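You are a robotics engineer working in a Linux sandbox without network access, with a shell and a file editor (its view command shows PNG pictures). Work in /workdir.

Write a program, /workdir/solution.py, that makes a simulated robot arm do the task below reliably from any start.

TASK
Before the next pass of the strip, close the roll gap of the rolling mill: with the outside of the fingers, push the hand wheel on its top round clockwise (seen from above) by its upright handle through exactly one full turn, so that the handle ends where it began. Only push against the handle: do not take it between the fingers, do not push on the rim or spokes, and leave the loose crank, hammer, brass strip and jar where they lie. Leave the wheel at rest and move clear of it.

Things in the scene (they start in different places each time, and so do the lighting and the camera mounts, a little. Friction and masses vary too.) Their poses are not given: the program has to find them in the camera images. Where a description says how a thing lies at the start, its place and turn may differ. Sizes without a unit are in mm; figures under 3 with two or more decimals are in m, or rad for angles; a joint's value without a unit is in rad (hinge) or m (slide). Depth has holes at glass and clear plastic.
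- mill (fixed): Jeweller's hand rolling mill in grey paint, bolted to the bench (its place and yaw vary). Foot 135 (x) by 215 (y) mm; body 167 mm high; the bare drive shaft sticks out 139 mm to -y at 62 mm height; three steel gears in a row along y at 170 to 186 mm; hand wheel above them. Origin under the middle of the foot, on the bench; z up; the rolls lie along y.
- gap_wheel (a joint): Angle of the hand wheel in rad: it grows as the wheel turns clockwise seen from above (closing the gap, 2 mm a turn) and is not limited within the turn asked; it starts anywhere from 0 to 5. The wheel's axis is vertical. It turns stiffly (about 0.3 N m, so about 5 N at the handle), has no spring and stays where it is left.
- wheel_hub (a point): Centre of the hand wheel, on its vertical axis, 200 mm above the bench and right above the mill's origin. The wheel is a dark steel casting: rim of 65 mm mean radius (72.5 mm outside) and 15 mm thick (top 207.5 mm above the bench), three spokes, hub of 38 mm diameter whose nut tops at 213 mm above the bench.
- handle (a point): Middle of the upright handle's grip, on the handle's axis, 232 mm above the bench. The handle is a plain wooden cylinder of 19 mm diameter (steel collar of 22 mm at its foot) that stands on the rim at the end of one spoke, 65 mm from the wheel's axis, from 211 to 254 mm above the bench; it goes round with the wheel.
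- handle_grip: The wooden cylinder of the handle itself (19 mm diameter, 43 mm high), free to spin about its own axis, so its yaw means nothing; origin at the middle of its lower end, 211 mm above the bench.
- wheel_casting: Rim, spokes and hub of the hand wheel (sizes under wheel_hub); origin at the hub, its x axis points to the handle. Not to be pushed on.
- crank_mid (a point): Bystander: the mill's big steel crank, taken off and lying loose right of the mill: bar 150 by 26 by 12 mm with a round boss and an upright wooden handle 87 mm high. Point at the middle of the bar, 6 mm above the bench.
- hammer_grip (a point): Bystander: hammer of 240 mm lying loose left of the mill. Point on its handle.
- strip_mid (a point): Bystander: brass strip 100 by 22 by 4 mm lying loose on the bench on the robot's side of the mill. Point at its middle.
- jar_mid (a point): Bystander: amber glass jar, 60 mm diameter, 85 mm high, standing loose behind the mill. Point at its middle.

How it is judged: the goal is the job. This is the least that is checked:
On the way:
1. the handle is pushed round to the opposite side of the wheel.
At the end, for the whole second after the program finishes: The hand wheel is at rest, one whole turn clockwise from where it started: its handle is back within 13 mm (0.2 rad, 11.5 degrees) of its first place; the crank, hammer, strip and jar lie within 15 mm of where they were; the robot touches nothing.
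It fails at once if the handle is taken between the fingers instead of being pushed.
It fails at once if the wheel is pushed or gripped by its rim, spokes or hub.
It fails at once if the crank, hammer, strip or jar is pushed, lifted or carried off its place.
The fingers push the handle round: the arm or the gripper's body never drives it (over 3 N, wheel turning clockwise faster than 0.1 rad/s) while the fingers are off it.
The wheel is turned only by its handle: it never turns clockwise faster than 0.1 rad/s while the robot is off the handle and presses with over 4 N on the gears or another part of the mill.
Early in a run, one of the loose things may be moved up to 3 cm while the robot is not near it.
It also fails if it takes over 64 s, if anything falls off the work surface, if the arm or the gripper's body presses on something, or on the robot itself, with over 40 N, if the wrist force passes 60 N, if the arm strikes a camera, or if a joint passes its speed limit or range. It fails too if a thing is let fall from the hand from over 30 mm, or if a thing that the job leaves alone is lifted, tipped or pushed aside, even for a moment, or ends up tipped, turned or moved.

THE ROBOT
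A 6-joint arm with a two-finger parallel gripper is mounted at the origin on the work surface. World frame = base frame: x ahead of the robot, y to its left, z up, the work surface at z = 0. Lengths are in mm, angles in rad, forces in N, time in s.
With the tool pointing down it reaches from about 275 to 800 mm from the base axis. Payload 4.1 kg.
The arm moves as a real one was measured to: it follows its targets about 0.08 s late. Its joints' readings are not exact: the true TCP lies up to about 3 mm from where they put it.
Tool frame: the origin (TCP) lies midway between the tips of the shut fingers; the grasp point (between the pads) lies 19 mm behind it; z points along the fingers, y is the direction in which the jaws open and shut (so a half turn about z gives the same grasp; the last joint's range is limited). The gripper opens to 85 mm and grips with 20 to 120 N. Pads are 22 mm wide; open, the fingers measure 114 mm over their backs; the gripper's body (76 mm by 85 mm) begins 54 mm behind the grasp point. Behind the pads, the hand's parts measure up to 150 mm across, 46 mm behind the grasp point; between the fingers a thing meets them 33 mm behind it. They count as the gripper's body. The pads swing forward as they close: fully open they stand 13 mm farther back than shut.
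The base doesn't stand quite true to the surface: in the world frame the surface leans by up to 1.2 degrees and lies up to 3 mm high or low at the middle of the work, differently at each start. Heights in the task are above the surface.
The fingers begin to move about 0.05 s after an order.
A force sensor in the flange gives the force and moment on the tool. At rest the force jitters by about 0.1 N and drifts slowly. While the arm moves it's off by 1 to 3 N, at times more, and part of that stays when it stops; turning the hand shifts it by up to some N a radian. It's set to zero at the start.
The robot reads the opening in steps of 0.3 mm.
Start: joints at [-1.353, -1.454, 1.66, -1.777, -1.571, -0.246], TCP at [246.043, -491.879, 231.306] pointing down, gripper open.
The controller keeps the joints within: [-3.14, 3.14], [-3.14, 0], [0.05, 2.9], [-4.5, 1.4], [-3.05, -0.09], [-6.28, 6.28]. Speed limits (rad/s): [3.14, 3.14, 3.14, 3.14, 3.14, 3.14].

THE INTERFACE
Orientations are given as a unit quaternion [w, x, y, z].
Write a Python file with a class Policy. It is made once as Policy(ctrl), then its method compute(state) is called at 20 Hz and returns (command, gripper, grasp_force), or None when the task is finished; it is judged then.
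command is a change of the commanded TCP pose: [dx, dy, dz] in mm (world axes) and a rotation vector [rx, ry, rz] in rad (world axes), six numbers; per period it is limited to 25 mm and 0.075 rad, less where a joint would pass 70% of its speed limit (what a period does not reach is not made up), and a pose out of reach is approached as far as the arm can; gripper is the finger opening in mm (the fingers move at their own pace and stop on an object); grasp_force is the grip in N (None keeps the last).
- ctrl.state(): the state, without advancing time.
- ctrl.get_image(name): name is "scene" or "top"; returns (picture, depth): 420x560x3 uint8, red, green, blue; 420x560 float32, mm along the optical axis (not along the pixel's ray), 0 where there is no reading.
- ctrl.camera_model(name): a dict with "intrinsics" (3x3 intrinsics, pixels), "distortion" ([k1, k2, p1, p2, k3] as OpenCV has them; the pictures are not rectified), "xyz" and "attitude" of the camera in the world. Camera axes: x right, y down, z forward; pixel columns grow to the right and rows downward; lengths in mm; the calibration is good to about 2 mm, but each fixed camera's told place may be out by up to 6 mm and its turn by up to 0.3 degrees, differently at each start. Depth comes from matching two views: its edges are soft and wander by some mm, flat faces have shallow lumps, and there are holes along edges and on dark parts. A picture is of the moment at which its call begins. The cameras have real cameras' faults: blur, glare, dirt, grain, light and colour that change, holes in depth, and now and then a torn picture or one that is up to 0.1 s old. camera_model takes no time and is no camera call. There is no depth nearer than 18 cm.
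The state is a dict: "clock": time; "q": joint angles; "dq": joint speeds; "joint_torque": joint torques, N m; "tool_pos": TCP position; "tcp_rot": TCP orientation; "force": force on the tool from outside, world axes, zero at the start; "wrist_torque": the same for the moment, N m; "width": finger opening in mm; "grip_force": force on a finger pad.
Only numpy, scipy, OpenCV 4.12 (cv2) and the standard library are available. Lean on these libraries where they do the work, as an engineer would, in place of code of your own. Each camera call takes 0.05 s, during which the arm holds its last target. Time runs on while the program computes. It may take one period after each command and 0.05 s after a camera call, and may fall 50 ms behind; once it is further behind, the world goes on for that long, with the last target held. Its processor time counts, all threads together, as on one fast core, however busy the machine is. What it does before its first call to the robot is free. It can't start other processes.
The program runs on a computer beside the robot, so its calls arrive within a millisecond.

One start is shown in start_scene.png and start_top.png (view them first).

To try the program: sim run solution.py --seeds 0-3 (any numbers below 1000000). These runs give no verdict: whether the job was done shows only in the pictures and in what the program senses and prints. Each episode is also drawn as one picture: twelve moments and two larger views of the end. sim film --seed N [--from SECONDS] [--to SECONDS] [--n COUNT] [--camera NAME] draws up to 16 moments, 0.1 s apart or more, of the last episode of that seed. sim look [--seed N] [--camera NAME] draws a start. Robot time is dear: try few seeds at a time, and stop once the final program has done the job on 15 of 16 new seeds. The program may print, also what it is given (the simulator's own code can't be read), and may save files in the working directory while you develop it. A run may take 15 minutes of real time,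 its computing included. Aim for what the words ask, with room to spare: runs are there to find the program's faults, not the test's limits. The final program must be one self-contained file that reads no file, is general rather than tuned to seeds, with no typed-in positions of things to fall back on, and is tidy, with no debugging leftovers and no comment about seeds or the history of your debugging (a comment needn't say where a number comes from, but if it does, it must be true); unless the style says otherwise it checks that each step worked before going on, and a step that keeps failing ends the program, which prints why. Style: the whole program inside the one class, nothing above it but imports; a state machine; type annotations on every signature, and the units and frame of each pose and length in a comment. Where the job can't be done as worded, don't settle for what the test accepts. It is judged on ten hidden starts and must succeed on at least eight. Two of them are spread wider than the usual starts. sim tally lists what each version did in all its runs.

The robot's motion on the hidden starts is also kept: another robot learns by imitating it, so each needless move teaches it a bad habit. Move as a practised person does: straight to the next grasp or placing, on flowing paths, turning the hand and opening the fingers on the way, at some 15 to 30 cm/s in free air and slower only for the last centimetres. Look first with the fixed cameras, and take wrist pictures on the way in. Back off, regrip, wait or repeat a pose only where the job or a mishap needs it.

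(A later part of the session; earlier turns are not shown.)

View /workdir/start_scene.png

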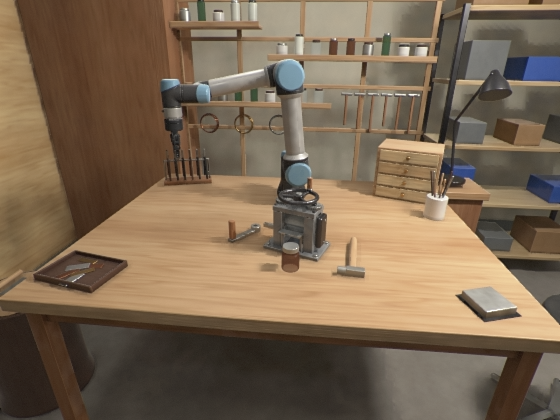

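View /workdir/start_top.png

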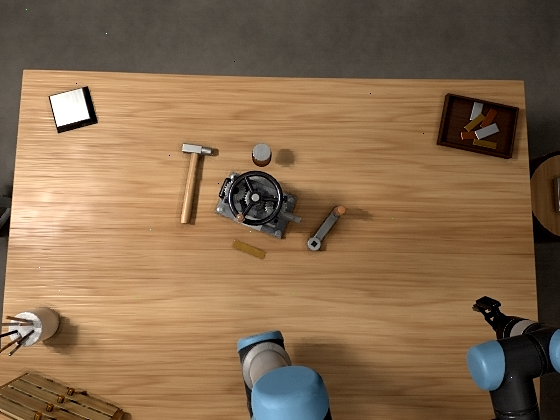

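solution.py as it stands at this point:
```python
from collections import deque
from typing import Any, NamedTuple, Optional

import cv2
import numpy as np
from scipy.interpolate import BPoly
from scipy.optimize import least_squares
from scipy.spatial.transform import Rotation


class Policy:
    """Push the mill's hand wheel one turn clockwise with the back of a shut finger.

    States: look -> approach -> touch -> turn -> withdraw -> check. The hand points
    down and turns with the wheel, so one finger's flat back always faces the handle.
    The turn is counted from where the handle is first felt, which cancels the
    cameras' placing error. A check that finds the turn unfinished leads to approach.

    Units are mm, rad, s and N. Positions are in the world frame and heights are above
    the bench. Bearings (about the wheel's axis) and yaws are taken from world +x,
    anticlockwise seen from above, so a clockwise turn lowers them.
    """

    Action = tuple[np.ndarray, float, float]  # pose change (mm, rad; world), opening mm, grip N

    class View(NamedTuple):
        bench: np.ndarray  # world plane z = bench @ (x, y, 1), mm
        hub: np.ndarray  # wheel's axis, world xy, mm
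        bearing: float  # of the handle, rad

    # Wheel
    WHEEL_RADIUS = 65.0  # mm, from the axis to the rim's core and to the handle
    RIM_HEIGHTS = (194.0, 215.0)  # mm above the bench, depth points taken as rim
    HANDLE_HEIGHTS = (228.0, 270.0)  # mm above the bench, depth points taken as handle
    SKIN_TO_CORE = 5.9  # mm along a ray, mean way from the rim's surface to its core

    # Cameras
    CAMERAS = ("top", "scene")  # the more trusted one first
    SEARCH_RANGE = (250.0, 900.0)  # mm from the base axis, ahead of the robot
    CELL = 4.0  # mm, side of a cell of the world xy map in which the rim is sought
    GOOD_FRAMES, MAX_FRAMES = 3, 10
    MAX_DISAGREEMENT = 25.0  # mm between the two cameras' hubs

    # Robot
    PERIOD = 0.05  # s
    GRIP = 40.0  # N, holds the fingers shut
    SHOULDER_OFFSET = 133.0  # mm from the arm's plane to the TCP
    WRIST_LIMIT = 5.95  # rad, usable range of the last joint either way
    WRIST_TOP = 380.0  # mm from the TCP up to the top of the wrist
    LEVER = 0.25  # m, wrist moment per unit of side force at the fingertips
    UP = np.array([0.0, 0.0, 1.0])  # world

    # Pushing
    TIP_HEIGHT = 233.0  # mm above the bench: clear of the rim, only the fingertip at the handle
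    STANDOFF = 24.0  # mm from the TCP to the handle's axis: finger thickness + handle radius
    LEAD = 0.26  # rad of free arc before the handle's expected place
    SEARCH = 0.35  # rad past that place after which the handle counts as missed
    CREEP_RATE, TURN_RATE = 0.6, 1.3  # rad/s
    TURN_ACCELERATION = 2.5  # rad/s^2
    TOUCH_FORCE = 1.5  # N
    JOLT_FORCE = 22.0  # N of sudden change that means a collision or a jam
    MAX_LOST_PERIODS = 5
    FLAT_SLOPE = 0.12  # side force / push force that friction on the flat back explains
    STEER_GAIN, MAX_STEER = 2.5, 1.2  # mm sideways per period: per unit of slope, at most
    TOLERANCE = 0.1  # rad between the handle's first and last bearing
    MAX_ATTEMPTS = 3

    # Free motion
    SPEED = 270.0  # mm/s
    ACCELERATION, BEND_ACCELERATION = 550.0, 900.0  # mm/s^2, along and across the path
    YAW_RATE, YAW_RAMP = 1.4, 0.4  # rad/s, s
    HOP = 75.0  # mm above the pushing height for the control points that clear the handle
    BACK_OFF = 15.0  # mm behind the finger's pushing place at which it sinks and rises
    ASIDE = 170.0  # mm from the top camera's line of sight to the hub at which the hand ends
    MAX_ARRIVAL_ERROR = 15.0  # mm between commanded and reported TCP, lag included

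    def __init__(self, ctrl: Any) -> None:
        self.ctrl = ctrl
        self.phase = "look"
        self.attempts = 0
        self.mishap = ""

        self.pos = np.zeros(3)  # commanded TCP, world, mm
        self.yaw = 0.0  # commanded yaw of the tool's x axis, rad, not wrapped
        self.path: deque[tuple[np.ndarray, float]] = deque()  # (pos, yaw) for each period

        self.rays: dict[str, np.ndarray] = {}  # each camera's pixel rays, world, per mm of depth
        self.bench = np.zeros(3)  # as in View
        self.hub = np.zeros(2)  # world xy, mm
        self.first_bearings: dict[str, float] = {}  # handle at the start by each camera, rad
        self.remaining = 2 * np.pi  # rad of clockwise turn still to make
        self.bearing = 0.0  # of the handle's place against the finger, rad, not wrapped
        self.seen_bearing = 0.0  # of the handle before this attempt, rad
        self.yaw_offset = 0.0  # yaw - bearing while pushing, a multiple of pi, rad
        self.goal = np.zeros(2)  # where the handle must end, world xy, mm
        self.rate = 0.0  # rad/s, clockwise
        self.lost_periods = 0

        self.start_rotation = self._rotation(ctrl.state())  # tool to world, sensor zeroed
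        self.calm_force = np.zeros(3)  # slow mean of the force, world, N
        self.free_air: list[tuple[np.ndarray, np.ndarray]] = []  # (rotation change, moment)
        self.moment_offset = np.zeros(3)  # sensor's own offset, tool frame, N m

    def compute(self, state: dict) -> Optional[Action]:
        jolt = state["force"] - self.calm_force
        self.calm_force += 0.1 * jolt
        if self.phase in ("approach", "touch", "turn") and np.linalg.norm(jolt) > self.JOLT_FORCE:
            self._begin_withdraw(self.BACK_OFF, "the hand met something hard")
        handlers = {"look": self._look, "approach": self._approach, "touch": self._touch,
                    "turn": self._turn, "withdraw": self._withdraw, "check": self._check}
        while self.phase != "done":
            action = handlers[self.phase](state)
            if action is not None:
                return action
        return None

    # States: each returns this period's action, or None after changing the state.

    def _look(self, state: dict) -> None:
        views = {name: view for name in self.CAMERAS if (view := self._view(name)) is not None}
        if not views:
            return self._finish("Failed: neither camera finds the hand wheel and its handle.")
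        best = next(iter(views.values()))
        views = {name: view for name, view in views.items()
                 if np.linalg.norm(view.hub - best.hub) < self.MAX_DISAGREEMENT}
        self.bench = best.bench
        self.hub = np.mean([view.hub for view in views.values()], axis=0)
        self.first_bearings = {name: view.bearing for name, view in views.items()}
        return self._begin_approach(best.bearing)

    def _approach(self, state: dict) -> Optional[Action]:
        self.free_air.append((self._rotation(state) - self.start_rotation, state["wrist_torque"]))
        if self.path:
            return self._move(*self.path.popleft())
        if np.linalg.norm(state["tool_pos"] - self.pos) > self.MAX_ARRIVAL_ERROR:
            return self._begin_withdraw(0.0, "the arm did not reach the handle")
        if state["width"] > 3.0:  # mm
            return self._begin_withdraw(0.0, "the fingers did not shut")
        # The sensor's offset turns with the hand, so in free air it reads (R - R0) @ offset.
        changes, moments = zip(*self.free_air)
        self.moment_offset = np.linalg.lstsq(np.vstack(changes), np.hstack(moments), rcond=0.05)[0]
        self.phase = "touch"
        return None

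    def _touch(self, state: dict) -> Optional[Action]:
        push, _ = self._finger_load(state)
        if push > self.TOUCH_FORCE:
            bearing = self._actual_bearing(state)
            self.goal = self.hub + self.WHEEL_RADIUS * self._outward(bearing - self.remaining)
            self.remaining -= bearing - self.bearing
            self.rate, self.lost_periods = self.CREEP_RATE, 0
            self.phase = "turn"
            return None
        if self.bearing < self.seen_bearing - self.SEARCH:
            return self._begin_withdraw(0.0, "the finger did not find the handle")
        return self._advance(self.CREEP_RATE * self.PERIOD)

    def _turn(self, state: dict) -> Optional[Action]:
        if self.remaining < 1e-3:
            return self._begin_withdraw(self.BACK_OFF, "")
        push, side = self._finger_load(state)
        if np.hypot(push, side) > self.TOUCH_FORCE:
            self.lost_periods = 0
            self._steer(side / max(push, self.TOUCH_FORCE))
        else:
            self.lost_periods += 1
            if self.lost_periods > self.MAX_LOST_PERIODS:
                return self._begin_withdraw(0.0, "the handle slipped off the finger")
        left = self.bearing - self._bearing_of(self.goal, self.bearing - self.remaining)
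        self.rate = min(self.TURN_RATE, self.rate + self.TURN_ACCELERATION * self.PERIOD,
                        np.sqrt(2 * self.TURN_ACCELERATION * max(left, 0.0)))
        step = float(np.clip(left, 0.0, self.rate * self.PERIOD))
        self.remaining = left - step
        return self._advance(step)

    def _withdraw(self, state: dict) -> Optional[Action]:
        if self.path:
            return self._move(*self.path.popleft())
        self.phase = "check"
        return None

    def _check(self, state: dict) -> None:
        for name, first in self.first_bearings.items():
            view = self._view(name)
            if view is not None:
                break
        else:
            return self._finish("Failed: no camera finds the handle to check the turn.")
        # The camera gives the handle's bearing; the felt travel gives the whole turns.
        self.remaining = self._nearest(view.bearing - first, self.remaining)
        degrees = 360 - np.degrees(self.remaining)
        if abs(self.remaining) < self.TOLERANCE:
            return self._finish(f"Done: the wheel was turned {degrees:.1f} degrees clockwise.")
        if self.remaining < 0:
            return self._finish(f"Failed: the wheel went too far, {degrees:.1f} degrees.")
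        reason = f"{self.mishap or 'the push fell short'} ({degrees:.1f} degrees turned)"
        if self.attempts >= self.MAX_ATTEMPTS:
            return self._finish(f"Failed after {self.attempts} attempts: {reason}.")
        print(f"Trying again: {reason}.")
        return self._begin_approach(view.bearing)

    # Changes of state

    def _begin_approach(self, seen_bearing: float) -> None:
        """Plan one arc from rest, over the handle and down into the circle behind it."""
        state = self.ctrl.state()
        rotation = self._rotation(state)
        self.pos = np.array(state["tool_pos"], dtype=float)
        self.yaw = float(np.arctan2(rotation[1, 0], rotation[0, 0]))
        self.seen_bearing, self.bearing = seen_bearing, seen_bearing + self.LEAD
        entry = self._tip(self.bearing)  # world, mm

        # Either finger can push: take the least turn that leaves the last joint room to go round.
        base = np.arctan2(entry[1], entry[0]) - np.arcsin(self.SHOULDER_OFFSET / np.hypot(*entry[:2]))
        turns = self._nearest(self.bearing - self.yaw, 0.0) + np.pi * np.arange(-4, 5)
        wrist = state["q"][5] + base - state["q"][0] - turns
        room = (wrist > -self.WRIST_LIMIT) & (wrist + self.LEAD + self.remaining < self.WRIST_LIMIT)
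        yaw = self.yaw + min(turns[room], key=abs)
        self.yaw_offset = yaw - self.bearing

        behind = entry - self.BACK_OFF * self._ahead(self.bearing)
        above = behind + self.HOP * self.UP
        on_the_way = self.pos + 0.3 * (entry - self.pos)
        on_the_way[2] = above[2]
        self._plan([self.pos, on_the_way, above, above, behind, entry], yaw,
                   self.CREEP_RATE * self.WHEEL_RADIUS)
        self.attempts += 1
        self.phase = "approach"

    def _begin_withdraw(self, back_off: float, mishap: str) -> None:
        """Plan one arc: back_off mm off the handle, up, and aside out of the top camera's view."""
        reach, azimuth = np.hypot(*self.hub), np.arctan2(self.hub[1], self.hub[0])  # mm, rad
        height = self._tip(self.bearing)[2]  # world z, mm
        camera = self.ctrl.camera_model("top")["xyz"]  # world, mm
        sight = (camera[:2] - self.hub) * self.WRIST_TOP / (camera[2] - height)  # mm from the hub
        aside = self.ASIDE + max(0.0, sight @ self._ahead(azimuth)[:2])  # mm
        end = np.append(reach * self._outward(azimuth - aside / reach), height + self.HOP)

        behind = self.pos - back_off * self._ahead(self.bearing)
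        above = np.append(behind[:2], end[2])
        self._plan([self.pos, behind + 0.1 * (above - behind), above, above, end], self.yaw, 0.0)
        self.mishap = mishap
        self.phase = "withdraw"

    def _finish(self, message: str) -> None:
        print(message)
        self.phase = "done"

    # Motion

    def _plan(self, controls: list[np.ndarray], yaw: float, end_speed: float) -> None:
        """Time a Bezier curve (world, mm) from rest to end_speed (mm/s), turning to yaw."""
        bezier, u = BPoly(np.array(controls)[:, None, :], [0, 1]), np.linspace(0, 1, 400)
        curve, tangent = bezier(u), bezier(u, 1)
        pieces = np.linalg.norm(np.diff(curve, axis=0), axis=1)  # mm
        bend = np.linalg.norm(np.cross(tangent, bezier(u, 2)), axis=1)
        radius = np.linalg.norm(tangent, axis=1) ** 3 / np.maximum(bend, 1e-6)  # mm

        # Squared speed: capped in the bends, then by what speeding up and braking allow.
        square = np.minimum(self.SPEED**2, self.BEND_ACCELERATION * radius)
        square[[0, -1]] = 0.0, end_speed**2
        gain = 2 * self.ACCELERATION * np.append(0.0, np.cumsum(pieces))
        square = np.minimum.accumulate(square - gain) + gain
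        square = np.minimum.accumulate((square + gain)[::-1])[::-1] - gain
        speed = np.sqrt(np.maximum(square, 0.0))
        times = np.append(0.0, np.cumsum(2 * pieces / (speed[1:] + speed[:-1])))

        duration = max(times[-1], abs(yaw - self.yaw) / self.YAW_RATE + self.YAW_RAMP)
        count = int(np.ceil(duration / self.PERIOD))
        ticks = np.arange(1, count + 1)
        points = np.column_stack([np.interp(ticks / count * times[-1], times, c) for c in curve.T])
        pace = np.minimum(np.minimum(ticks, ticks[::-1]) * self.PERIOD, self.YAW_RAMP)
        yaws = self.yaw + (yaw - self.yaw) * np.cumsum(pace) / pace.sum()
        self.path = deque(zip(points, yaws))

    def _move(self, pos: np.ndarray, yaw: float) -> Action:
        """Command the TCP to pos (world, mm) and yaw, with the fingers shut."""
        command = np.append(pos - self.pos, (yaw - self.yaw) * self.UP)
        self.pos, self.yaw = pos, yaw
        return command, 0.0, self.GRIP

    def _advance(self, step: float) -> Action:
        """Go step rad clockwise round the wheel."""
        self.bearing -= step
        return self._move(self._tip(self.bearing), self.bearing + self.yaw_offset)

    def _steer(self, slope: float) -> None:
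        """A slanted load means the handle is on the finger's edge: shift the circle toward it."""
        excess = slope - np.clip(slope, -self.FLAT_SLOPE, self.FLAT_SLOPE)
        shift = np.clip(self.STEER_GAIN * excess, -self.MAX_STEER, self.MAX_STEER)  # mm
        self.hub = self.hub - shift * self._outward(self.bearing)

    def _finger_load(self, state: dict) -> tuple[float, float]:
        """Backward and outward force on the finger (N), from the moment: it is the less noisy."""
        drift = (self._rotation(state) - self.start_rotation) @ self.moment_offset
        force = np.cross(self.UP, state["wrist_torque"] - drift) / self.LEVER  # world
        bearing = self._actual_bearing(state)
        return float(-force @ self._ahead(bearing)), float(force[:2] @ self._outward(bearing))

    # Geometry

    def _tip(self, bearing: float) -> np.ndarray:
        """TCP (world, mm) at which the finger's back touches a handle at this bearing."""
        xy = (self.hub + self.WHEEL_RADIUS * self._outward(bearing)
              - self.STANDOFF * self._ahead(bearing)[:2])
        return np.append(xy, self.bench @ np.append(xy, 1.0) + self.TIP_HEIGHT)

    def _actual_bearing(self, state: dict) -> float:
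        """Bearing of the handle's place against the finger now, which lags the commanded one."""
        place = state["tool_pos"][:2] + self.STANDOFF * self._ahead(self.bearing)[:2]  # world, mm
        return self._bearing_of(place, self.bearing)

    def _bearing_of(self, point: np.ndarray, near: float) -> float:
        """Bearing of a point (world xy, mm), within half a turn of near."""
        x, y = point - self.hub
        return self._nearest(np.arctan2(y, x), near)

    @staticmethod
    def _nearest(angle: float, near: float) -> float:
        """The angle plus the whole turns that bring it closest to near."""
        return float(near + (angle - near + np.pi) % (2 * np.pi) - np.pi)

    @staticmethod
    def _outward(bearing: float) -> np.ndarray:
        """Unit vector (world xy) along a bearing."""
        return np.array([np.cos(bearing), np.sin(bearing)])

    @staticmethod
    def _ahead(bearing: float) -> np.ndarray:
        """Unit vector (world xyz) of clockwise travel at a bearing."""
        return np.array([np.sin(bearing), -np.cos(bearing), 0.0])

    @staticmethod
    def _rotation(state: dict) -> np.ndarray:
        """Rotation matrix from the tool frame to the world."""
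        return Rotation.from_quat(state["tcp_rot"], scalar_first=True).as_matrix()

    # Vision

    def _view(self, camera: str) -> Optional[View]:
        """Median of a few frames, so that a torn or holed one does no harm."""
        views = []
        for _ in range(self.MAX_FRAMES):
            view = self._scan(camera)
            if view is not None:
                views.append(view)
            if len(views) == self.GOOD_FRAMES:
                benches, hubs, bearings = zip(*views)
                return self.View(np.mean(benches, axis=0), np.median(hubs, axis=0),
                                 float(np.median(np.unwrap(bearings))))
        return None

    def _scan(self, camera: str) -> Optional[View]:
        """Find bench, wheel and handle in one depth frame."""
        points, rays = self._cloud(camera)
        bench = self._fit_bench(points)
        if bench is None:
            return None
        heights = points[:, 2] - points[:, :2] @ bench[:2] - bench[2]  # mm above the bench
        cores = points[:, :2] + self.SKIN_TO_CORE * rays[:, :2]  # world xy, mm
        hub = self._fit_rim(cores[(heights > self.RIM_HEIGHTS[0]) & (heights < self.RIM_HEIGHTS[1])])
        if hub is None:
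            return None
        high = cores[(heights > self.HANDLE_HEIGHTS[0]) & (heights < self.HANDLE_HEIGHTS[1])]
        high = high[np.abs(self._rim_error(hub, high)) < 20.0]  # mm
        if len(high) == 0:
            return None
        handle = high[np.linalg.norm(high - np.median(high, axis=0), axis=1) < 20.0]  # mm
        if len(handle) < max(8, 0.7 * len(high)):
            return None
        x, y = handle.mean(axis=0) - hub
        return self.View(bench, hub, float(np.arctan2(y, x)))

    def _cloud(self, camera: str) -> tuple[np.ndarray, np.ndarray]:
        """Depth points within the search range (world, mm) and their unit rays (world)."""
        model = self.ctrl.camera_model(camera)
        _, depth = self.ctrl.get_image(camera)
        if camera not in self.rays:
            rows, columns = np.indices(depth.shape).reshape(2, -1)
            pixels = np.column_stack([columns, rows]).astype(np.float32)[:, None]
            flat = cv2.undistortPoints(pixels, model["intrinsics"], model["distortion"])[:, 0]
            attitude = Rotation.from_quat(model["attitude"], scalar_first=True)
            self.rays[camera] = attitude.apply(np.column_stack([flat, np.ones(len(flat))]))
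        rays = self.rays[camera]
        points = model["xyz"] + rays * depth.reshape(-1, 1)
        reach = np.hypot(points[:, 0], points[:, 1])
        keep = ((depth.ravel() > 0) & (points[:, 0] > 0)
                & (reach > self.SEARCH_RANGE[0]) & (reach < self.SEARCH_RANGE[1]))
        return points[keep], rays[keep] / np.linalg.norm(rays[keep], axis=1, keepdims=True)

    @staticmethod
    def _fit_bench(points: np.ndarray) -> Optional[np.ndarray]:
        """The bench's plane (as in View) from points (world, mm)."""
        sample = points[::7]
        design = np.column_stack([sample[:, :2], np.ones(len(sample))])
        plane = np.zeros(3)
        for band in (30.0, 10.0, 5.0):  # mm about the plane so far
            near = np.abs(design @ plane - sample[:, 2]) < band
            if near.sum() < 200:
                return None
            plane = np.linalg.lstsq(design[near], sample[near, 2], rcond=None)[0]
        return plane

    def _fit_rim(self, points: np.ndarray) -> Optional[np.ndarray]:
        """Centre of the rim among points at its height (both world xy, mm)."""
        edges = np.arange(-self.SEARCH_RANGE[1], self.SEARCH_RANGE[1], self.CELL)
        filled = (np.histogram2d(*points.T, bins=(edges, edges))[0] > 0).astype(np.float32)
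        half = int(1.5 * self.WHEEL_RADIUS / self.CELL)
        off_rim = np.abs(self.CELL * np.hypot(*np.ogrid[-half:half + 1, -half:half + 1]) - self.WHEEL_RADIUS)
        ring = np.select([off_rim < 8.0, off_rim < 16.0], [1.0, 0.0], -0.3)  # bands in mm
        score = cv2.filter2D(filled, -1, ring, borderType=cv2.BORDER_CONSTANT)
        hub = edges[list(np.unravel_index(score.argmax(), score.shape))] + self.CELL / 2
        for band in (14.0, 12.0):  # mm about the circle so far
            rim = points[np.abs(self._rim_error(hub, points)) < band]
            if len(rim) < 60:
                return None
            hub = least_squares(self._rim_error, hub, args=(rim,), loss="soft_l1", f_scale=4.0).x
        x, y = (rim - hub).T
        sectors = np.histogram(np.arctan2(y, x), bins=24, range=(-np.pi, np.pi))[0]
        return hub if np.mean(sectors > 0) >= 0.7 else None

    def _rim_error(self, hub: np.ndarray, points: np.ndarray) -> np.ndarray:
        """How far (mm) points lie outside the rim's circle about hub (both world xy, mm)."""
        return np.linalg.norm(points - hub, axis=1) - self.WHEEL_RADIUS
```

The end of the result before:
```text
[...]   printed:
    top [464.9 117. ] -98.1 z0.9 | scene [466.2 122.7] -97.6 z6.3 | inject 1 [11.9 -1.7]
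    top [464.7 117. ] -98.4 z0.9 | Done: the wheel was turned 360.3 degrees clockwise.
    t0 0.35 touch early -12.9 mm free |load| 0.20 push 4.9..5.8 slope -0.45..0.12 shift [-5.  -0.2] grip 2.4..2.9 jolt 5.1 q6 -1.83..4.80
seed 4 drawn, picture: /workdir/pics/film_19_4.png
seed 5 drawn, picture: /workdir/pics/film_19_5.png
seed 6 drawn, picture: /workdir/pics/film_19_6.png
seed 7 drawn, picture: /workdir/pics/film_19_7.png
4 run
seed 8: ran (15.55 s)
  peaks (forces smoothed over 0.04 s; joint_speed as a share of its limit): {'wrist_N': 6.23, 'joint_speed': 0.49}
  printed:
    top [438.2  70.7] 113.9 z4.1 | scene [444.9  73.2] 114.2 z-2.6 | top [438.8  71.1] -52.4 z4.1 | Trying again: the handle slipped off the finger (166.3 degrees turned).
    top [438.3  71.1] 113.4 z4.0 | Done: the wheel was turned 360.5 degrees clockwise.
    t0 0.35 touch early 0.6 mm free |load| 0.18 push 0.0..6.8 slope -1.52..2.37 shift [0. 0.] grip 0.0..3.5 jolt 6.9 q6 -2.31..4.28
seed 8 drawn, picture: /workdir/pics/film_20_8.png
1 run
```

```bash
cd /workdir; ls logs; python3 - <<'E'
import pickle,glob,numpy as np
np.set_printoptions(precision=1,suppress=True)
L=pickle.load(open(glob.glob('logs/593_*')[0],'rb'))
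for l in L:
    if l['was'] in('touch','turn') and l['clock']<11 or (l['was']=='withdraw' and l['grip_force']>0): print('%.2f'%l['clock'],l['phase'],'%.1f'%(65*(l['seen']-l['b'])),np.array(l['load']),l['hub'],'%.1f %.1f'%(l['grip_force'],l['jolt']))
E
```

```text
441_71.pkl
477_118.pkl
504_35.pkl
524_59.pkl
593_5.pkl
608_-117.pkl
628_-62.pkl
628_185.pkl
647_-24.pkl
3.80 touch -13.0 [ 0.  -0.1] [593.3   5.1] 0.0 1.6
3.85 touch -11.1 [ 0. -0.] [593.3   5.1] 0.0 1.8
3.90 touch -9.1 [ 0. -0.] [593.3   5.1] 0.0 2.4
3.95 touch -7.2 [0.1 0.1] [593.3   5.1] 0.0 2.0
4.00 touch -5.2 [0.1 0. ] [593.3   5.1] 0.0 1.6
4.05 touch -3.3 [0. 0.] [593.3   5.1] 0.0 1.4
4.10 touch -1.3 [0.1 0. ] [593.3   5.1] 0.0 0.8
4.15 touch 0.6 [0.1 0. ] [593.3   5.1] 0.0 1.4
4.20 touch 2.6 [ 0.1 -0.1] [593.3   5.1] 0.0 0.7
4.25 touch 4.5 [0.1 0. ] [593.3   5.1] 0.0 0.9
4.30 touch 6.5 [ 0.1 -0. ] [593.3   5.1] 0.0 1.6
4.35 touch 8.4 [0.1 0.1] [593.3   5.1] 0.0 0.3
4.40 touch 10.4 [0.1 0.1] [593.3   5.1] 0.0 0.8
4.45 touch 12.3 [0. 0.] [593.3   5.1] 0.0 0.5
4.50 touch 14.3 [ 0. -0.] [593.3   5.1] 0.0 0.8
4.55 turn 16.7 [3. 4.] [594.3   4.6] 2.5 3.9
4.60 turn 19.4 [4.2 8.7] [595.4   4. ] 4.7 8.4
4.65 turn 22.6 [ 5.2 17.6] [596.4   3.4] 9.1 15.1
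4.70 withdraw 22.6 [14.5 29.7] [596.4   3.4] 14.2 28.6
4.75 withdraw 22.6 [14.8 39.1] [596.4   3.4] 18.3 33.7
4.80 withdraw 22.6 [14.4 38.4] [596.4   3.4] 18.1 28.2
4.85 withdraw 22.6 [ 7.2 30. ] [596.4   3.4] 14.8 16.2
4.90 withdraw 22.6 [ 5.3 18.6] [596.4   3.4] 8.9 20.4
4.95 withdraw 22.6 [ 5.4 10.3] [596.4   3.4] 5.3 12.1
5.00 withdraw 22.6 [0.4 1. ] [596.4   3.4] 0.6 12.6
7.50 touch -13.0 [-0.1 -0. ] [596.4   3.4] 0.0 1.2
7.55 touch -11.1 [-0.1 -0. ] [596.4   3.4] 0.0 0.7
7.60 touch -9.1 [0. 0.] [596.4   3.4] 0.0 0.8
7.65 touch -7.2 [0.1 0. ] [596.4   3.4] 0.0 1.2
7.70 touch -5.2 [0. 0.] [596.4   3.4] 0.0 0.8
7.75 touch -3.3 [ 0. -0.] [596.4   3.4] 0.0 0.5
7.80 touch -1.3 [0.1 0. ] [596.4   3.4] 0.0 1.3
7.85 touch 0.6 [0. 0.] [596.4   3.4] 0.0 0.6
7.90 touch 2.6 [0.  0.1] [596.4   3.4] 0.0 1.2
7.95 touch 4.5 [-0.  0.] [596.4   3.4] 0.0 1.6
8.00 touch 6.5 [0.  0.1] [596.4   3.4] 0.0 1.1
8.05 touch 8.4 [0.1 0. ] [596.4   3.4] 0.0 1.2
8.10 touch 10.4 [0.1 0. ] [596.4   3.4] 0.0 1.7
8.15 touch 12.3 [ 0. -0.] [596.4   3.4] 0.0 1.7
8.20 turn 14.7 [6.5 2.9] [597.1   3. ] 3.5 6.7
8.25 turn 17.5 [6.  3.2] [598.1   2.5] 3.3 5.3
8.30 turn 20.6 [5.9 2.8] [598.8   2.1] 3.1 4.0
8.35 turn 24.2 [5.7 1.9] [599.2   1.8] 2.9 3.1
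8.40 turn 28.2 [5.6 1. ] [599.3   1.7] 2.7 3.8
8.45 turn 32.4 [5.6 0.6] [599.3   1.7] 2.7 3.8
8.50 turn 36.6 [5.6 0.4] [599.3   1.7] 2.7 3.7
8.55 turn 40.9 [5.5 0.4] [599.3   1.7] 2.7 3.0
8.60 turn 45.1 [5.5 0.5] [599.3   1.7] 2.7 2.9
8.65 turn 49.3 [5.6 0.5] [599.3   1.7] 2.7 1.8
8.70 turn 53.5 [5.5 0.5] [599.3   1.7] 2.7 0.8
8.75 turn 57.8 [5.6 0.4] [599.3   1.7] 2.7 1.1
8.80 turn 62.0 [5.5 0.5] [599.3   1.7] 2.7 1.4
8.85 turn 66.2 [5.6 0.5] [599.3   1.7] 2.7 1.2
8.90 turn 70.4 [5.5 0.5] [599.3   1.7] 2.7 1.4
8.95 turn 74.7 [5.5 0.5] [599.3   1.7] 2.7 1.7
9.00 turn 78.9 [5.6 0.5] [599.3   1.7] 2.7 0.6
9.05 turn 83.1 [5.6 0.4] [599.3   1.7] 2.7 2.4
9.10 turn 87.3 [5.5 0.5] [599.3   1.7] 2.7 2.2
9.15 turn 91.6 [5.5 0.6] [599.3   1.7] 2.7 2.1
9.20 turn 95.8 [5.6 0.5] [599.3   1.7] 2.7 2.0
9.25 turn 100.0 [5.5 0.5] [599.3   1.7] 2.7 1.2
9.30 turn 104.2 [5.6 0.5] [599.3   1.7] 2.7 1.2
9.35 turn 108.5 [5.6 0.6] [599.3   1.7] 2.7 1.8
9.40 turn 112.7 [5.6 0.5] [599.3   1.7] 2.7 1.5
9.45 turn 116.9 [5.5 0.5] [599.3   1.7] 2.7 1.0
9.50 turn 121.1 [5.6 0.6] [599.3   1.7] 2.7 0.2
9.55 turn 125.4 [5.5 0.5] [599.3   1.7] 2.7 2.4
9.60 turn 129.6 [5.4 0.3] [599.3   1.7] 2.7 1.0
9.65 turn 133.8 [5.5 0.2] [599.3   1.7] 2.7 1.2
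9.70 turn 138.0 [ 5.5 -0.1] [599.3   1.7] 2.7 1.0
9.75 turn 142.3 [ 5.4 -0.2] [599.3   1.7] 2.7 1.5
9.80 turn 146.5 [ 5.3 -0.3] [599.3   1.7] 2.7 2.2
9.85 turn 150.7 [ 5.5 -0.5] [599.3   1.7] 2.7 1.3
9.90 turn 154.9 [ 5.4 -0.6] [599.3   1.7] 2.7 2.4
9.95 turn 159.2 [ 5.4 -0.7] [599.4   1.7] 2.7 1.1
10.00 turn 163.4 [ 5.5 -0.9] [599.5   1.8] 2.7 0.9
10.05 turn 167.6 [ 5.5 -0.9] [599.6   1.8] 2.7 2.2
10.10 turn 171.8 [ 5.5 -0.9] [599.7   1.8] 2.7 1.6
10.15 turn 176.1 [ 5.4 -1.1] [599.9   1.9] 2.7 0.7
10.20 turn 180.3 [ 5.4 -1.4] [600.3   1.9] 2.7 2.8
10.25 turn 184.5 [ 5.3 -1.3] [600.6   2. ] 2.7 2.2
10.30 turn 188.7 [ 5.4 -1.1] [600.8   2. ] 2.7 1.0
10.35 turn 193.0 [ 5.4 -0.8] [600.9   2. ] 2.7 1.6
10.40 turn 197.2 [ 5.3 -0.6] [600.9   2. ] 2.7 1.9
10.45 turn 201.4 [ 5.3 -0.4] [600.9   2. ] 2.7 1.8
10.50 turn 205.6 [ 5.3 -0.3] [600.9   2. ] 2.7 0.6
10.55 turn 209.9 [ 5.3 -0.2] [600.9   2. ] 2.7 1.2
10.60 turn 214.1 [ 5.3 -0.2] [600.9   2. ] 2.7 1.7
10.65 turn 218.3 [ 5.3 -0.1] [600.9   2. ] 2.7 1.5
10.70 turn 222.5 [ 5.3 -0. ] [600.9   2. ] 2.7 2.4
10.75 turn 226.8 [ 5.3 -0.1] [600.9   2. ] 2.7 2.6
10.80 turn 231.0 [ 5.3 -0. ] [600.9   2. ] 2.7 2.6
10.85 turn 235.2 [ 5.3 -0.2] [600.9   2. ] 2.7 1.7
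10.90 turn 239.4 [ 5.3 -0.2] [600.9   2. ] 2.7 0.4
10.95 turn 243.7 [ 5.4 -0.1] [600.9   2. ] 2.7 2.9
13.25 withdraw 414.5 [4.5 0.3] [601.6   1.9] 2.3 1.2
13.30 withdraw 414.5 [ 3.2 -0.2] [601.6   1.9] 1.5 2.6
```

```bash
cd /workdir; python3 - <<'E'
s=open('solution.py').read()
def rep(a,b):
    global s
    assert s.count(a)==1,a
    s=s.replace(a,b)
rep('''        push, _ = self._finger_load(state)
        if push > self.TOUCH_FORCE:
''','''        if np.hypot(*self._finger_load(state)) > self.TOUCH_FORCE:
''')
rep('''        push, side = self._finger_load(state)
        if np.hypot''','''        push, side = self._finger_load(state)
        if abs(side) > max(self.WEDGE_FORCE, push):
            self.hub = self.hub - np.sign(side) * self.WEDGE_SHIFT * self._outward(self.bearing)
            return self._begin_withdraw(self.BACK_OFF, "the handle wedged beside the finger")
        if np.hypot''')
rep('''    MAX_LOST_PERIODS''','''    WEDGE_FORCE = 7.0  # N sideways that means the handle is beside the finger
    WEDGE_SHIFT = 8.0  # mm by which the circle is then moved toward the handle
    MAX_LOST_PERIODS''')
rep("# mm from the TCP up to the top of the wrist","# mm, roughly, from the TCP up to the top of the wrist")
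open('solution.py','w').write(s)
E
python3 mkdev.py f1.txt; sim run dev.py --seeds 4
```

```text
seed 4: ran (15.9 s)
  peaks (forces smoothed over 0.04 s; joint_speed as a share of its limit): {'wrist_N': 16.23, 'joint_speed': 0.46}
  printed:
    top [603.7   3.1] 166.3 z1.2 | scene [606.1   1.5] 167.7 z8.1 | inject 0 [-11.7   2.8]
    top [603.5   3.3] 166.6 z1.3 | Trying again: the handle wedged beside the finger (-0.2 degrees turned).
    top [603.1   3.1] 166.5 z1.3 | Done: the wheel was turned 359.8 degrees clockwise.
    t0 0.35 touch early -11.2 mm free |load| 0.14 push 4.9..6.6 slope -0.11..0.22 shift [ 7.9 -3.6] grip 2.4..3.2 jolt 13.3 q6 -3.46..3.23
seed 4 drawn, picture: /workdir/pics/film_21_4.png
1 run
```

```bash
cd /workdir; sim run solution.py --seeds 100-107; sim run solution.py --seeds 108-115
```

```text
seed 100: ran (12.05 s)
  peaks (forces smoothed over 0.04 s; joint_speed as a share of its limit): {'wrist_N': 7.04, 'joint_speed': 0.47}
  printed:
    Done: the wheel was turned 359.5 degrees clockwise.
seed 101: ran (11.9 s)
  peaks (forces smoothed over 0.04 s; joint_speed as a share of its limit): {'wrist_N': 7.54, 'joint_speed': 0.46}
  printed:
    Done: the wheel was turned 360.8 degrees clockwise.
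seed 102: ran (12.05 s)
  peaks (forces smoothed over 0.04 s; joint_speed as a share of its limit): {'wrist_N': 5.6, 'joint_speed': 0.46}
  printed:
    Done: the wheel was turned 360.0 degrees clockwise.
seed 103: ran (11.7 s)
  peaks (forces smoothed over 0.04 s; joint_speed as a share of its limit): {'wrist_N': 5.73, 'joint_speed': 0.48}
  printed:
    Done: the wheel was turned 359.5 degrees clockwise.
seed 104: ran (11.55 s)
  peaks (forces smoothed over 0.04 s; joint_speed as a share of its limit): {'wrist_N': 5.92, 'joint_speed': 0.47}
  printed:
    Done: the wheel was turned 360.2 degrees clockwise.
seed 105: ran (11.55 s)
  peaks (forces smoothed over 0.04 s; joint_speed as a share of its limit): {'wrist_N': 6.6, 'joint_speed': 0.47}
  printed:
    Done: the wheel was turned 360.4 degrees clockwise.
seed 106: ran (11.35 s)
  peaks (forces smoothed over 0.04 s; joint_speed as a share of its limit): {'wrist_N': 6.14, 'joint_speed': 0.47}
  printed:
    Done: the wheel was turned 360.0 degrees clockwise.
seed 107: ran (11.75 s)
  peaks (forces smoothed over 0.04 s; joint_speed as a share of its limit): {'wrist_N': 6.79, 'joint_speed': 0.46}
  printed:
    Done: the wheel was turned 359.5 degrees clockwise.
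seed 100 drawn, picture: /workdir/pics/film_29_100.png
seed 101 drawn, picture: /workdir/pics/film_29_101.png
seed 102 drawn, picture: /workdir/pics/film_29_102.png
seed 103 drawn, picture: /workdir/pics/film_29_103.png
seed 104 drawn, picture: /workdir/pics/film_29_104.png
seed 105 drawn, picture: /workdir/pics/film_29_105.png
seed 106 drawn, picture: /workdir/pics/film_29_106.png
seed 107 drawn, picture: /workdir/pics/film_29_107.png
8 run
seed 108: ran (11.85 s)
  peaks (forces smoothed over 0.04 s; joint_speed as a share of its limit): {'wrist_N': 6.93, 'joint_speed': 0.47}
  printed:
    Done: the wheel was turned 361.6 degrees clockwise.
seed 109: ran (12.3 s)
  peaks (forces smoothed over 0.04 s; joint_speed as a share of its limit): {'wrist_N': 8.34, 'joint_speed': 0.45}
  printed:
    Done: the wheel was turned 360.5 degrees clockwise.
seed 110: ran (11.5 s)
  peaks (forces smoothed over 0.04 s; joint_speed as a share of its limit): {'wrist_N': 6.99, 'joint_speed': 0.47}
  printed:
    Done: the wheel was turned 359.8 degrees clockwise.
seed 111: ran (12.15 s)
  peaks (forces smoothed over 0.04 s; joint_speed as a share of its limit): {'wrist_N': 6.24, 'joint_speed': 0.46}
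  printed:
    Done: the wheel was turned 360.5 degrees clockwise.
seed 112: ran (11.7 s)
  peaks (forces smoothed over 0.04 s; joint_speed as a share of its limit): {'wrist_N': 6.37, 'joint_speed': 0.49}
  printed:
    Done: the wheel was turned 359.4 degrees clockwise.
seed 113: ran (10.5 s)
  peaks (forces smoothed over 0.04 s; joint_speed as a share of its limit): {'wrist_N': 5.59, 'joint_speed': 0.48}
  printed:
    Done: the wheel was turned 359.5 degrees clockwise.
seed 114: ran (10.6 s)
  peaks (forces smoothed over 0.04 s; joint_speed as a share of its limit): {'wrist_N': 7.99, 'joint_speed': 0.47}
  printed:
    Done: the wheel was turned 358.8 degrees clockwise.
seed 115: ran (11.85 s)
  peaks (forces smoothed over 0.04 s; joint_speed as a share of its limit): {'wrist_N': 5.84, 'joint_speed': 0.46}
  printed:
    Done: the wheel was turned 359.9 degrees clockwise.
seed 108 drawn, picture: /workdir/pics/film_37_108.png
seed 109 drawn, picture: /workdir/pics/film_37_109.png
seed 110 drawn, picture: /workdir/pics/film_37_110.png
seed 111 drawn, picture: /workdir/pics/film_37_111.png
seed 112 drawn, picture: /workdir/pics/film_37_112.png
seed 113 drawn, picture: /workdir/pics/film_37_113.png
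seed 114 drawn, picture: /workdir/pics/film_37_114.png
seed 115 drawn, picture: /workdir/pics/film_37_115.png
8 run
```

```bash
cd /workdir; sim tally; python3 - <<'E'
import cv2,glob,numpy as np
fs=sorted(glob.glob('pics/film_*_1[01][0-9].png'),key=lambda f:f[-7:])
t=[]
for f in fs:
    a=cv2.imread(f); s=a[70:170,80:230]; e=a[450+70:450+170,900+80:900+230]
    x=cv2.resize(np.hstack([s,e]),None,fx=1.7,fy=1.7,interpolation=cv2.INTER_CUBIC); cv2.putText(x,f[-7:-4],(2,14),0,.5,(0,255,255)); t.append(x)
t+= [t[0]*0]*2
cv2.imwrite('v0.png',np.vstack([np.hstack(t[i:i+3]) for i in range(0,18,3)]))
E
sim film --seed 109 --from 3.6 --to 10.6 --n 16 --camera scene; cat solution.py | sed -n 1,215p
```

View /workdir/v0.png

View /workdir/pics/film_37_109.png

```text
version 1, cap.py: 8 runs, on seeds 0-7; peak wrist force 0 N, highest fall 0 mm, largest shift of a thing to be left alone 0 mm
version 2, dev.py: 2 runs, on seeds 0-1; peak wrist force 7 N, highest fall 0 mm, largest shift of a thing to be left alone 0 mm
version 3, dev.py: 1 runs, on seeds 1; peak wrist force 10 N, highest fall 0 mm, largest shift of a thing to be left alone 0 mm
version 4, dev.py: 4 runs, on seeds 0-3; peak wrist force 8 N, highest fall 0 mm, largest shift of a thing to be left alone 0 mm
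version 5, dev.py: 4 runs, on seeds 4-7; peak wrist force 42 N, highest fall 0 mm, largest shift of a thing to be left alone 0 mm
version 6, dev.py: 1 runs, on seeds 8; peak wrist force 6 N, highest fall 0 mm, largest shift of a thing to be left alone 0 mm
version 7, dev.py: 1 runs, on seeds 4; peak wrist force 16 N, highest fall 0 mm, largest shift of a thing to be left alone 0 mm
version 8, solution.py as it stands: 16 runs, on seeds 100-115; peak wrist force 8 N, highest fall 0 mm, largest shift of a thing to be left alone 0 mm
picture: /workdir/pics/part_1_109.png
from collections import deque
from typing import Any, NamedTuple, Optional

import cv2
import numpy as np
from scipy.interpolate import BPoly
from scipy.optimize import least_squares
from scipy.spatial.transform import Rotation


class Policy:
    """Push the mill's hand wheel one turn clockwise with the back of a shut finger.

    States: look -> approach -> touch -> turn -> withdraw -> check. The hand points
    down and turns with the wheel, so one finger's flat back always faces the handle.
    The turn is counted from where the handle is first felt, which cancels the
    cameras' placing error. A check that finds the turn unfinished leads to approach.

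    Units are mm, rad, s and N. Positions are in the world frame and heights are above
    the bench. Bearings (about the wheel's axis) and yaws are taken from world +x,
    anticlockwise seen from above, so a clockwise turn lowers them.
    """

    Action = tuple[np.ndarray, float, float]  # pose change (mm, rad; world), opening mm, grip N

    class View(NamedTuple):
        bench: np.ndarray  # world plane z = bench @ (x, y, 1), mm
        hub: np.ndarray  # wheel's axis, world xy, mm
        bearing: float  # of the handle, rad

    # Wheel
    WHEEL_RADIUS = 65.0  # mm, from the axis to the rim's core and to the handle
    RIM_HEIGHTS = (194.0, 215.0)  # mm above the bench, depth points taken as rim
    HANDLE_HEIGHTS = (228.0, 270.0)  # mm above the bench, depth points taken as handle
    SKIN_TO_CORE = 5.9  # mm along a ray, mean way from the rim's surface to its core

    # Cameras
    CAMERAS = ("top", "scene")  # the more trusted one first
    SEARCH_RANGE = (250.0, 900.0)  # mm from the base axis, ahead of the robot
    CELL = 4.0  # mm, side of a cell of the world xy map in which the rim is sought
    GOOD_FRAMES, MAX_FRAMES = 3, 10
    MAX_DISAGREEMENT = 25.0  # mm between the two cameras' hubs

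    # Robot
    PERIOD = 0.05  # s
    GRIP = 40.0  # N, holds the fingers shut
    SHOULDER_OFFSET = 133.0  # mm from the arm's plane to the TCP
    WRIST_LIMIT = 5.95  # rad, usable range of the last joint either way
    WRIST_TOP = 380.0  # mm, roughly, from the TCP up to the top of the wrist
    LEVER = 0.25  # m, wrist moment per unit of side force at the fingertips
    UP = np.array([0.0, 0.0, 1.0])  # world

    # Pushing
    TIP_HEIGHT = 233.0  # mm above the bench: clear of the rim, only the fingertip at the handle
    STANDOFF = 24.0  # mm from the TCP to the handle's axis: finger thickness + handle radius
    LEAD = 0.26  # rad of free arc before the handle's expected place
    SEARCH = 0.35  # rad past that place after which the handle counts as missed
    CREEP_RATE, TURN_RATE = 0.6, 1.3  # rad/s
    TURN_ACCELERATION = 2.5  # rad/s^2
    TOUCH_FORCE = 1.5  # N
    JOLT_FORCE = 22.0  # N of sudden change that means a collision or a jam
    WEDGE_FORCE = 7.0  # N sideways that means the handle is beside the finger
    WEDGE_SHIFT = 8.0  # mm by which the circle is then moved toward the handle
    MAX_LOST_PERIODS = 5
    FLAT_SLOPE = 0.12  # side force / push force that friction on the flat back explains
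    STEER_GAIN, MAX_STEER = 2.5, 1.2  # mm sideways per period: per unit of slope, at most
    TOLERANCE = 0.1  # rad between the handle's first and last bearing
    MAX_ATTEMPTS = 3

    # Free motion
    SPEED = 270.0  # mm/s
    ACCELERATION, BEND_ACCELERATION = 550.0, 900.0  # mm/s^2, along and across the path
    YAW_RATE, YAW_RAMP = 1.4, 0.4  # rad/s, s
    HOP = 75.0  # mm above the pushing height for the control points that clear the handle
    BACK_OFF = 15.0  # mm behind the finger's pushing place at which it sinks and rises
    ASIDE = 170.0  # mm from the top camera's line of sight to the hub at which the hand ends
    MAX_ARRIVAL_ERROR = 15.0  # mm between commanded and reported TCP, lag included

    def __init__(self, ctrl: Any) -> None:
        self.ctrl = ctrl
        self.phase = "look"
        self.attempts = 0
        self.mishap = ""

        self.pos = np.zeros(3)  # commanded TCP, world, mm
        self.yaw = 0.0  # commanded yaw of the tool's x axis, rad, not wrapped
        self.path: deque[tuple[np.ndarray, float]] = deque()  # (pos, yaw) for each period

        self.rays: dict[str, np.ndarray] = {}  # each camera's pixel rays, world, per mm of depth
        self.bench = np.zeros(3)  # as in View
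        self.hub = np.zeros(2)  # world xy, mm
        self.first_bearings: dict[str, float] = {}  # handle at the start by each camera, rad
        self.remaining = 2 * np.pi  # rad of clockwise turn still to make
        self.bearing = 0.0  # of the handle's place against the finger, rad, not wrapped
        self.seen_bearing = 0.0  # of the handle before this attempt, rad
        self.yaw_offset = 0.0  # yaw - bearing while pushing, a multiple of pi, rad
        self.goal = np.zeros(2)  # where the handle must end, world xy, mm
        self.rate = 0.0  # rad/s, clockwise
        self.lost_periods = 0

        self.start_rotation = self._rotation(ctrl.state())  # tool to world, sensor zeroed
        self.calm_force = np.zeros(3)  # slow mean of the force, world, N
        self.free_air: list[tuple[np.ndarray, np.ndarray]] = []  # (rotation change, moment)
        self.moment_offset = np.zeros(3)  # sensor's own offset, tool frame, N m

    def compute(self, state: dict) -> Optional[Action]:
        jolt = state["force"] - self.calm_force
        self.calm_force += 0.1 * jolt
        if self.phase in ("approach", "touch", "turn") and np.linalg.norm(jolt) > self.JOLT_FORCE:
            self._begin_withdraw(self.BACK_OFF, "the hand met something hard")
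        handlers = {"look": self._look, "approach": self._approach, "touch": self._touch,
                    "turn": self._turn, "withdraw": self._withdraw, "check": self._check}
        while self.phase != "done":
            action = handlers[self.phase](state)
            if action is not None:
                return action
        return None

    # States: each returns this period's action, or None after changing the state.

    def _look(self, state: dict) -> None:
        views = {name: view for name in self.CAMERAS if (view := self._view(name)) is not None}
        if not views:
            return self._finish("Failed: neither camera finds the hand wheel and its handle.")
        best = next(iter(views.values()))
        views = {name: view for name, view in views.items()
                 if np.linalg.norm(view.hub - best.hub) < self.MAX_DISAGREEMENT}
        self.bench = best.bench
        self.hub = np.mean([view.hub for view in views.values()], axis=0)
        self.first_bearings = {name: view.bearing for name, view in views.items()}
        return self._begin_approach(best.bearing)

    def _approach(self, state: dict) -> Optional[Action]:
        self.free_air.append((self._rotation(state) - self.start_rotation, state["wrist_torque"]))
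        if self.path:
            return self._move(*self.path.popleft())
        if np.linalg.norm(state["tool_pos"] - self.pos) > self.MAX_ARRIVAL_ERROR:
            return self._begin_withdraw(0.0, "the arm did not reach the handle")
        if state["width"] > 3.0:  # mm
            return self._begin_withdraw(0.0, "the fingers did not shut")
        # The sensor's offset turns with the hand, so in free air it reads (R - R0) @ offset.
        changes, moments = zip(*self.free_air)
        self.moment_offset = np.linalg.lstsq(np.vstack(changes), np.hstack(moments), rcond=0.05)[0]
        self.phase = "touch"
        return None

    def _touch(self, state: dict) -> Optional[Action]:
        if np.hypot(*self._finger_load(state)) > self.TOUCH_FORCE:
            bearing = self._actual_bearing(state)
            self.goal = self.hub + self.WHEEL_RADIUS * self._outward(bearing - self.remaining)
            self.remaining -= bearing - self.bearing
            self.rate, self.lost_periods = self.CREEP_RATE, 0
            self.phase = "turn"
            return None
        if self.bearing < self.seen_bearing - self.SEARCH:
            return self._begin_withdraw(0.0, "the finger did not find the handle")
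        return self._advance(self.CREEP_RATE * self.PERIOD)

    def _turn(self, state: dict) -> Optional[Action]:
        if self.remaining < 1e-3:
            return self._begin_withdraw(self.BACK_OFF, "")
        push, side = self._finger_load(state)
        if abs(side) > max(self.WEDGE_FORCE, push):
            self.hub = self.hub - np.sign(side) * self.WEDGE_SHIFT * self._outward(self.bearing)
            return self._begin_withdraw(self.BACK_OFF, "the handle wedged beside the finger")
        if np.hypot(push, side) > self.TOUCH_FORCE:
            self.lost_periods = 0
            self._steer(side / max(push, self.TOUCH_FORCE))
        else:
            self.lost_periods += 1
            if self.lost_periods > self.MAX_LOST_PERIODS:
                return self._begin_withdraw(0.0, "the handle slipped off the finger")
        left = self.bearing - self._bearing_of(self.goal, self.bearing - self.remaining)
        self.rate = min(self.TURN_RATE, self.rate + self.TURN_ACCELERATION * self.PERIOD,
                        np.sqrt(2 * self.TURN_ACCELERATION * max(left, 0.0)))
        step = float(np.clip(left, 0.0, self.rate * self.PERIOD))
        self.remaining = left - step
        return self._advance(step)

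    def _withdraw(self, state: dict) -> Optional[Action]:
        if self.path:
            return self._move(*self.path.popleft())
        self.phase = "check"
        return None

    def _check(self, state: dict) -> None:
        for name, first in self.first_bearings.items():
            view = self._view(name)
            if view is not None:
                break
        else:
            return self._finish("Failed: no camera finds the handle to check the turn.")
        # The camera gives the handle's bearing; the felt travel gives the whole turns.
        self.remaining = self._nearest(view.bearing - first, self.remaining)
        degrees = 360 - np.degrees(self.remaining)
        if abs(self.remaining) < self.TOLERANCE:
            return self._finish(f"Done: the wheel was turned {degrees:.1f} degrees clockwise.")
        if self.remaining < 0:
            return self._finish(f"Failed: the wheel went too far, {degrees:.1f} degrees.")
        reason = f"{self.mishap or 'the push fell short'} ({degrees:.1f} degrees turned)"
        if self.attempts >= self.MAX_ATTEMPTS:
            return self._finish(f"Failed after {self.attempts} attempts: {reason}.")
        print(f"Trying again: {reason}.")
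        return self._begin_approach(view.bearing)

    # Changes of state

    def _begin_approach(self, seen_bearing: float) -> None:
        """Plan one arc from rest, over the handle and down into the circle behind it."""
        state = self.ctrl.state()
        rotation = self._rotation(state)
        self.pos = np.array(state["tool_pos"], dtype=float)
        self.yaw = float(np.arctan2(rotation[1, 0], rotation[0, 0]))
        self.seen_bearing, self.bearing = seen_bearing, seen_bearing + self.LEAD
        entry = self._tip(self.bearing)  # world, mm
```

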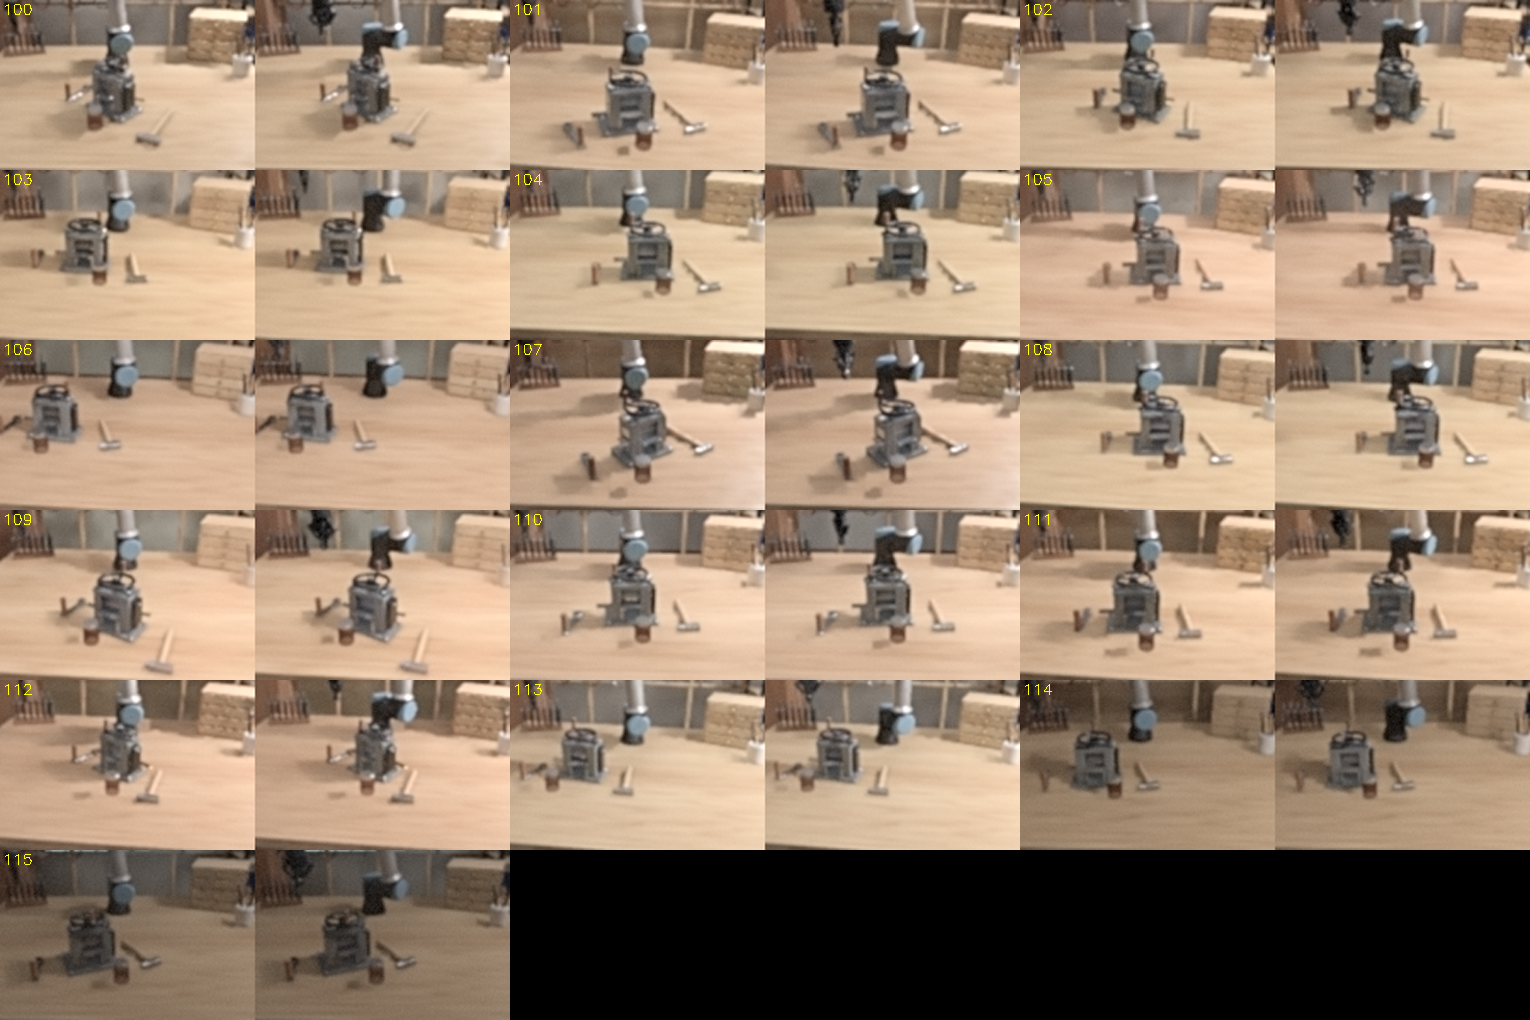

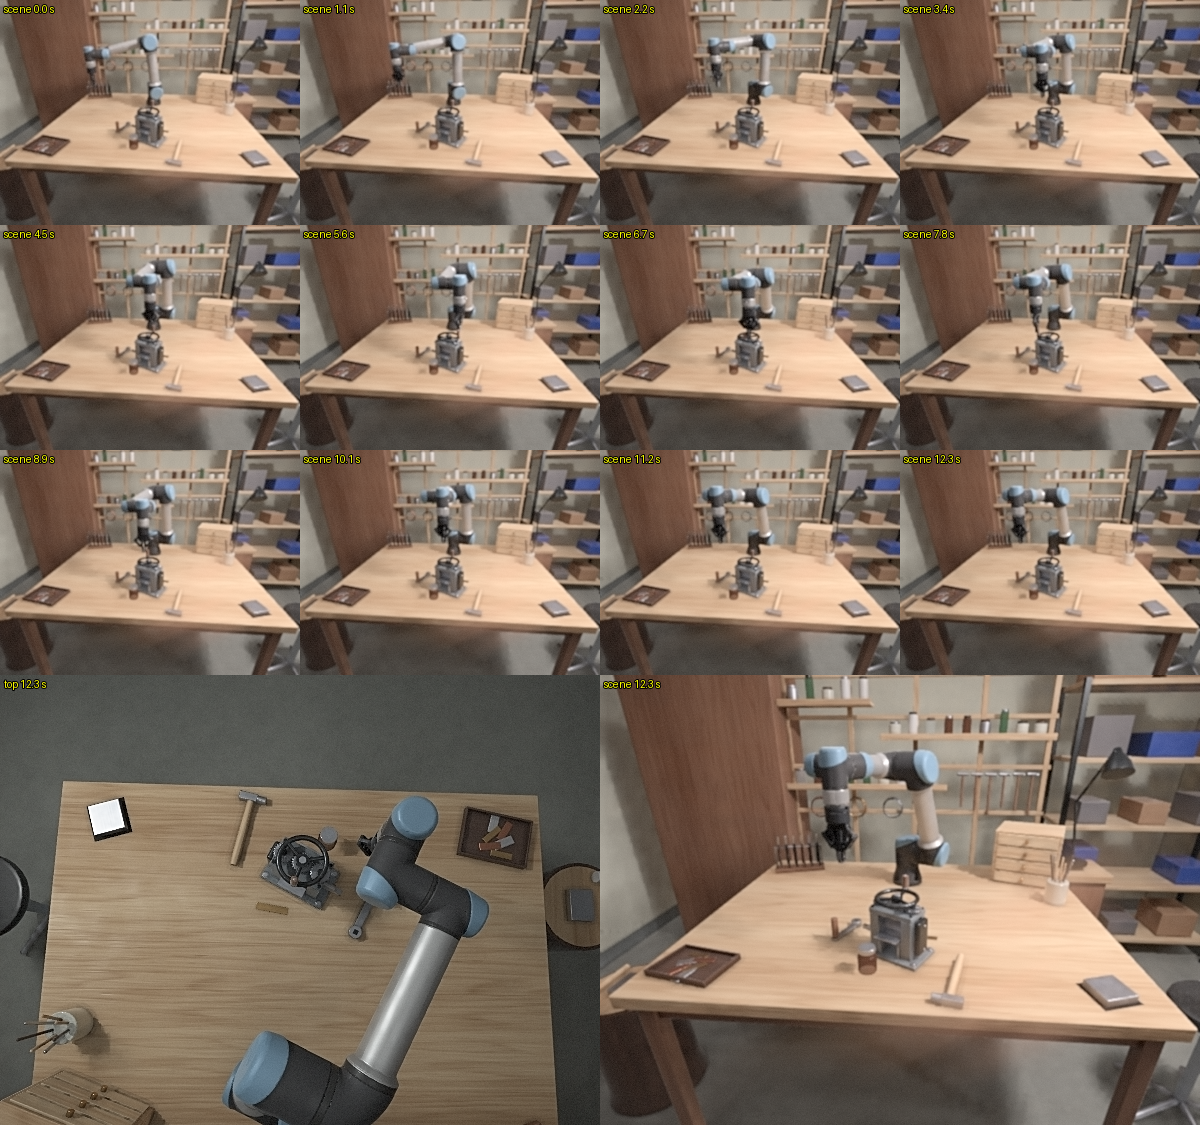

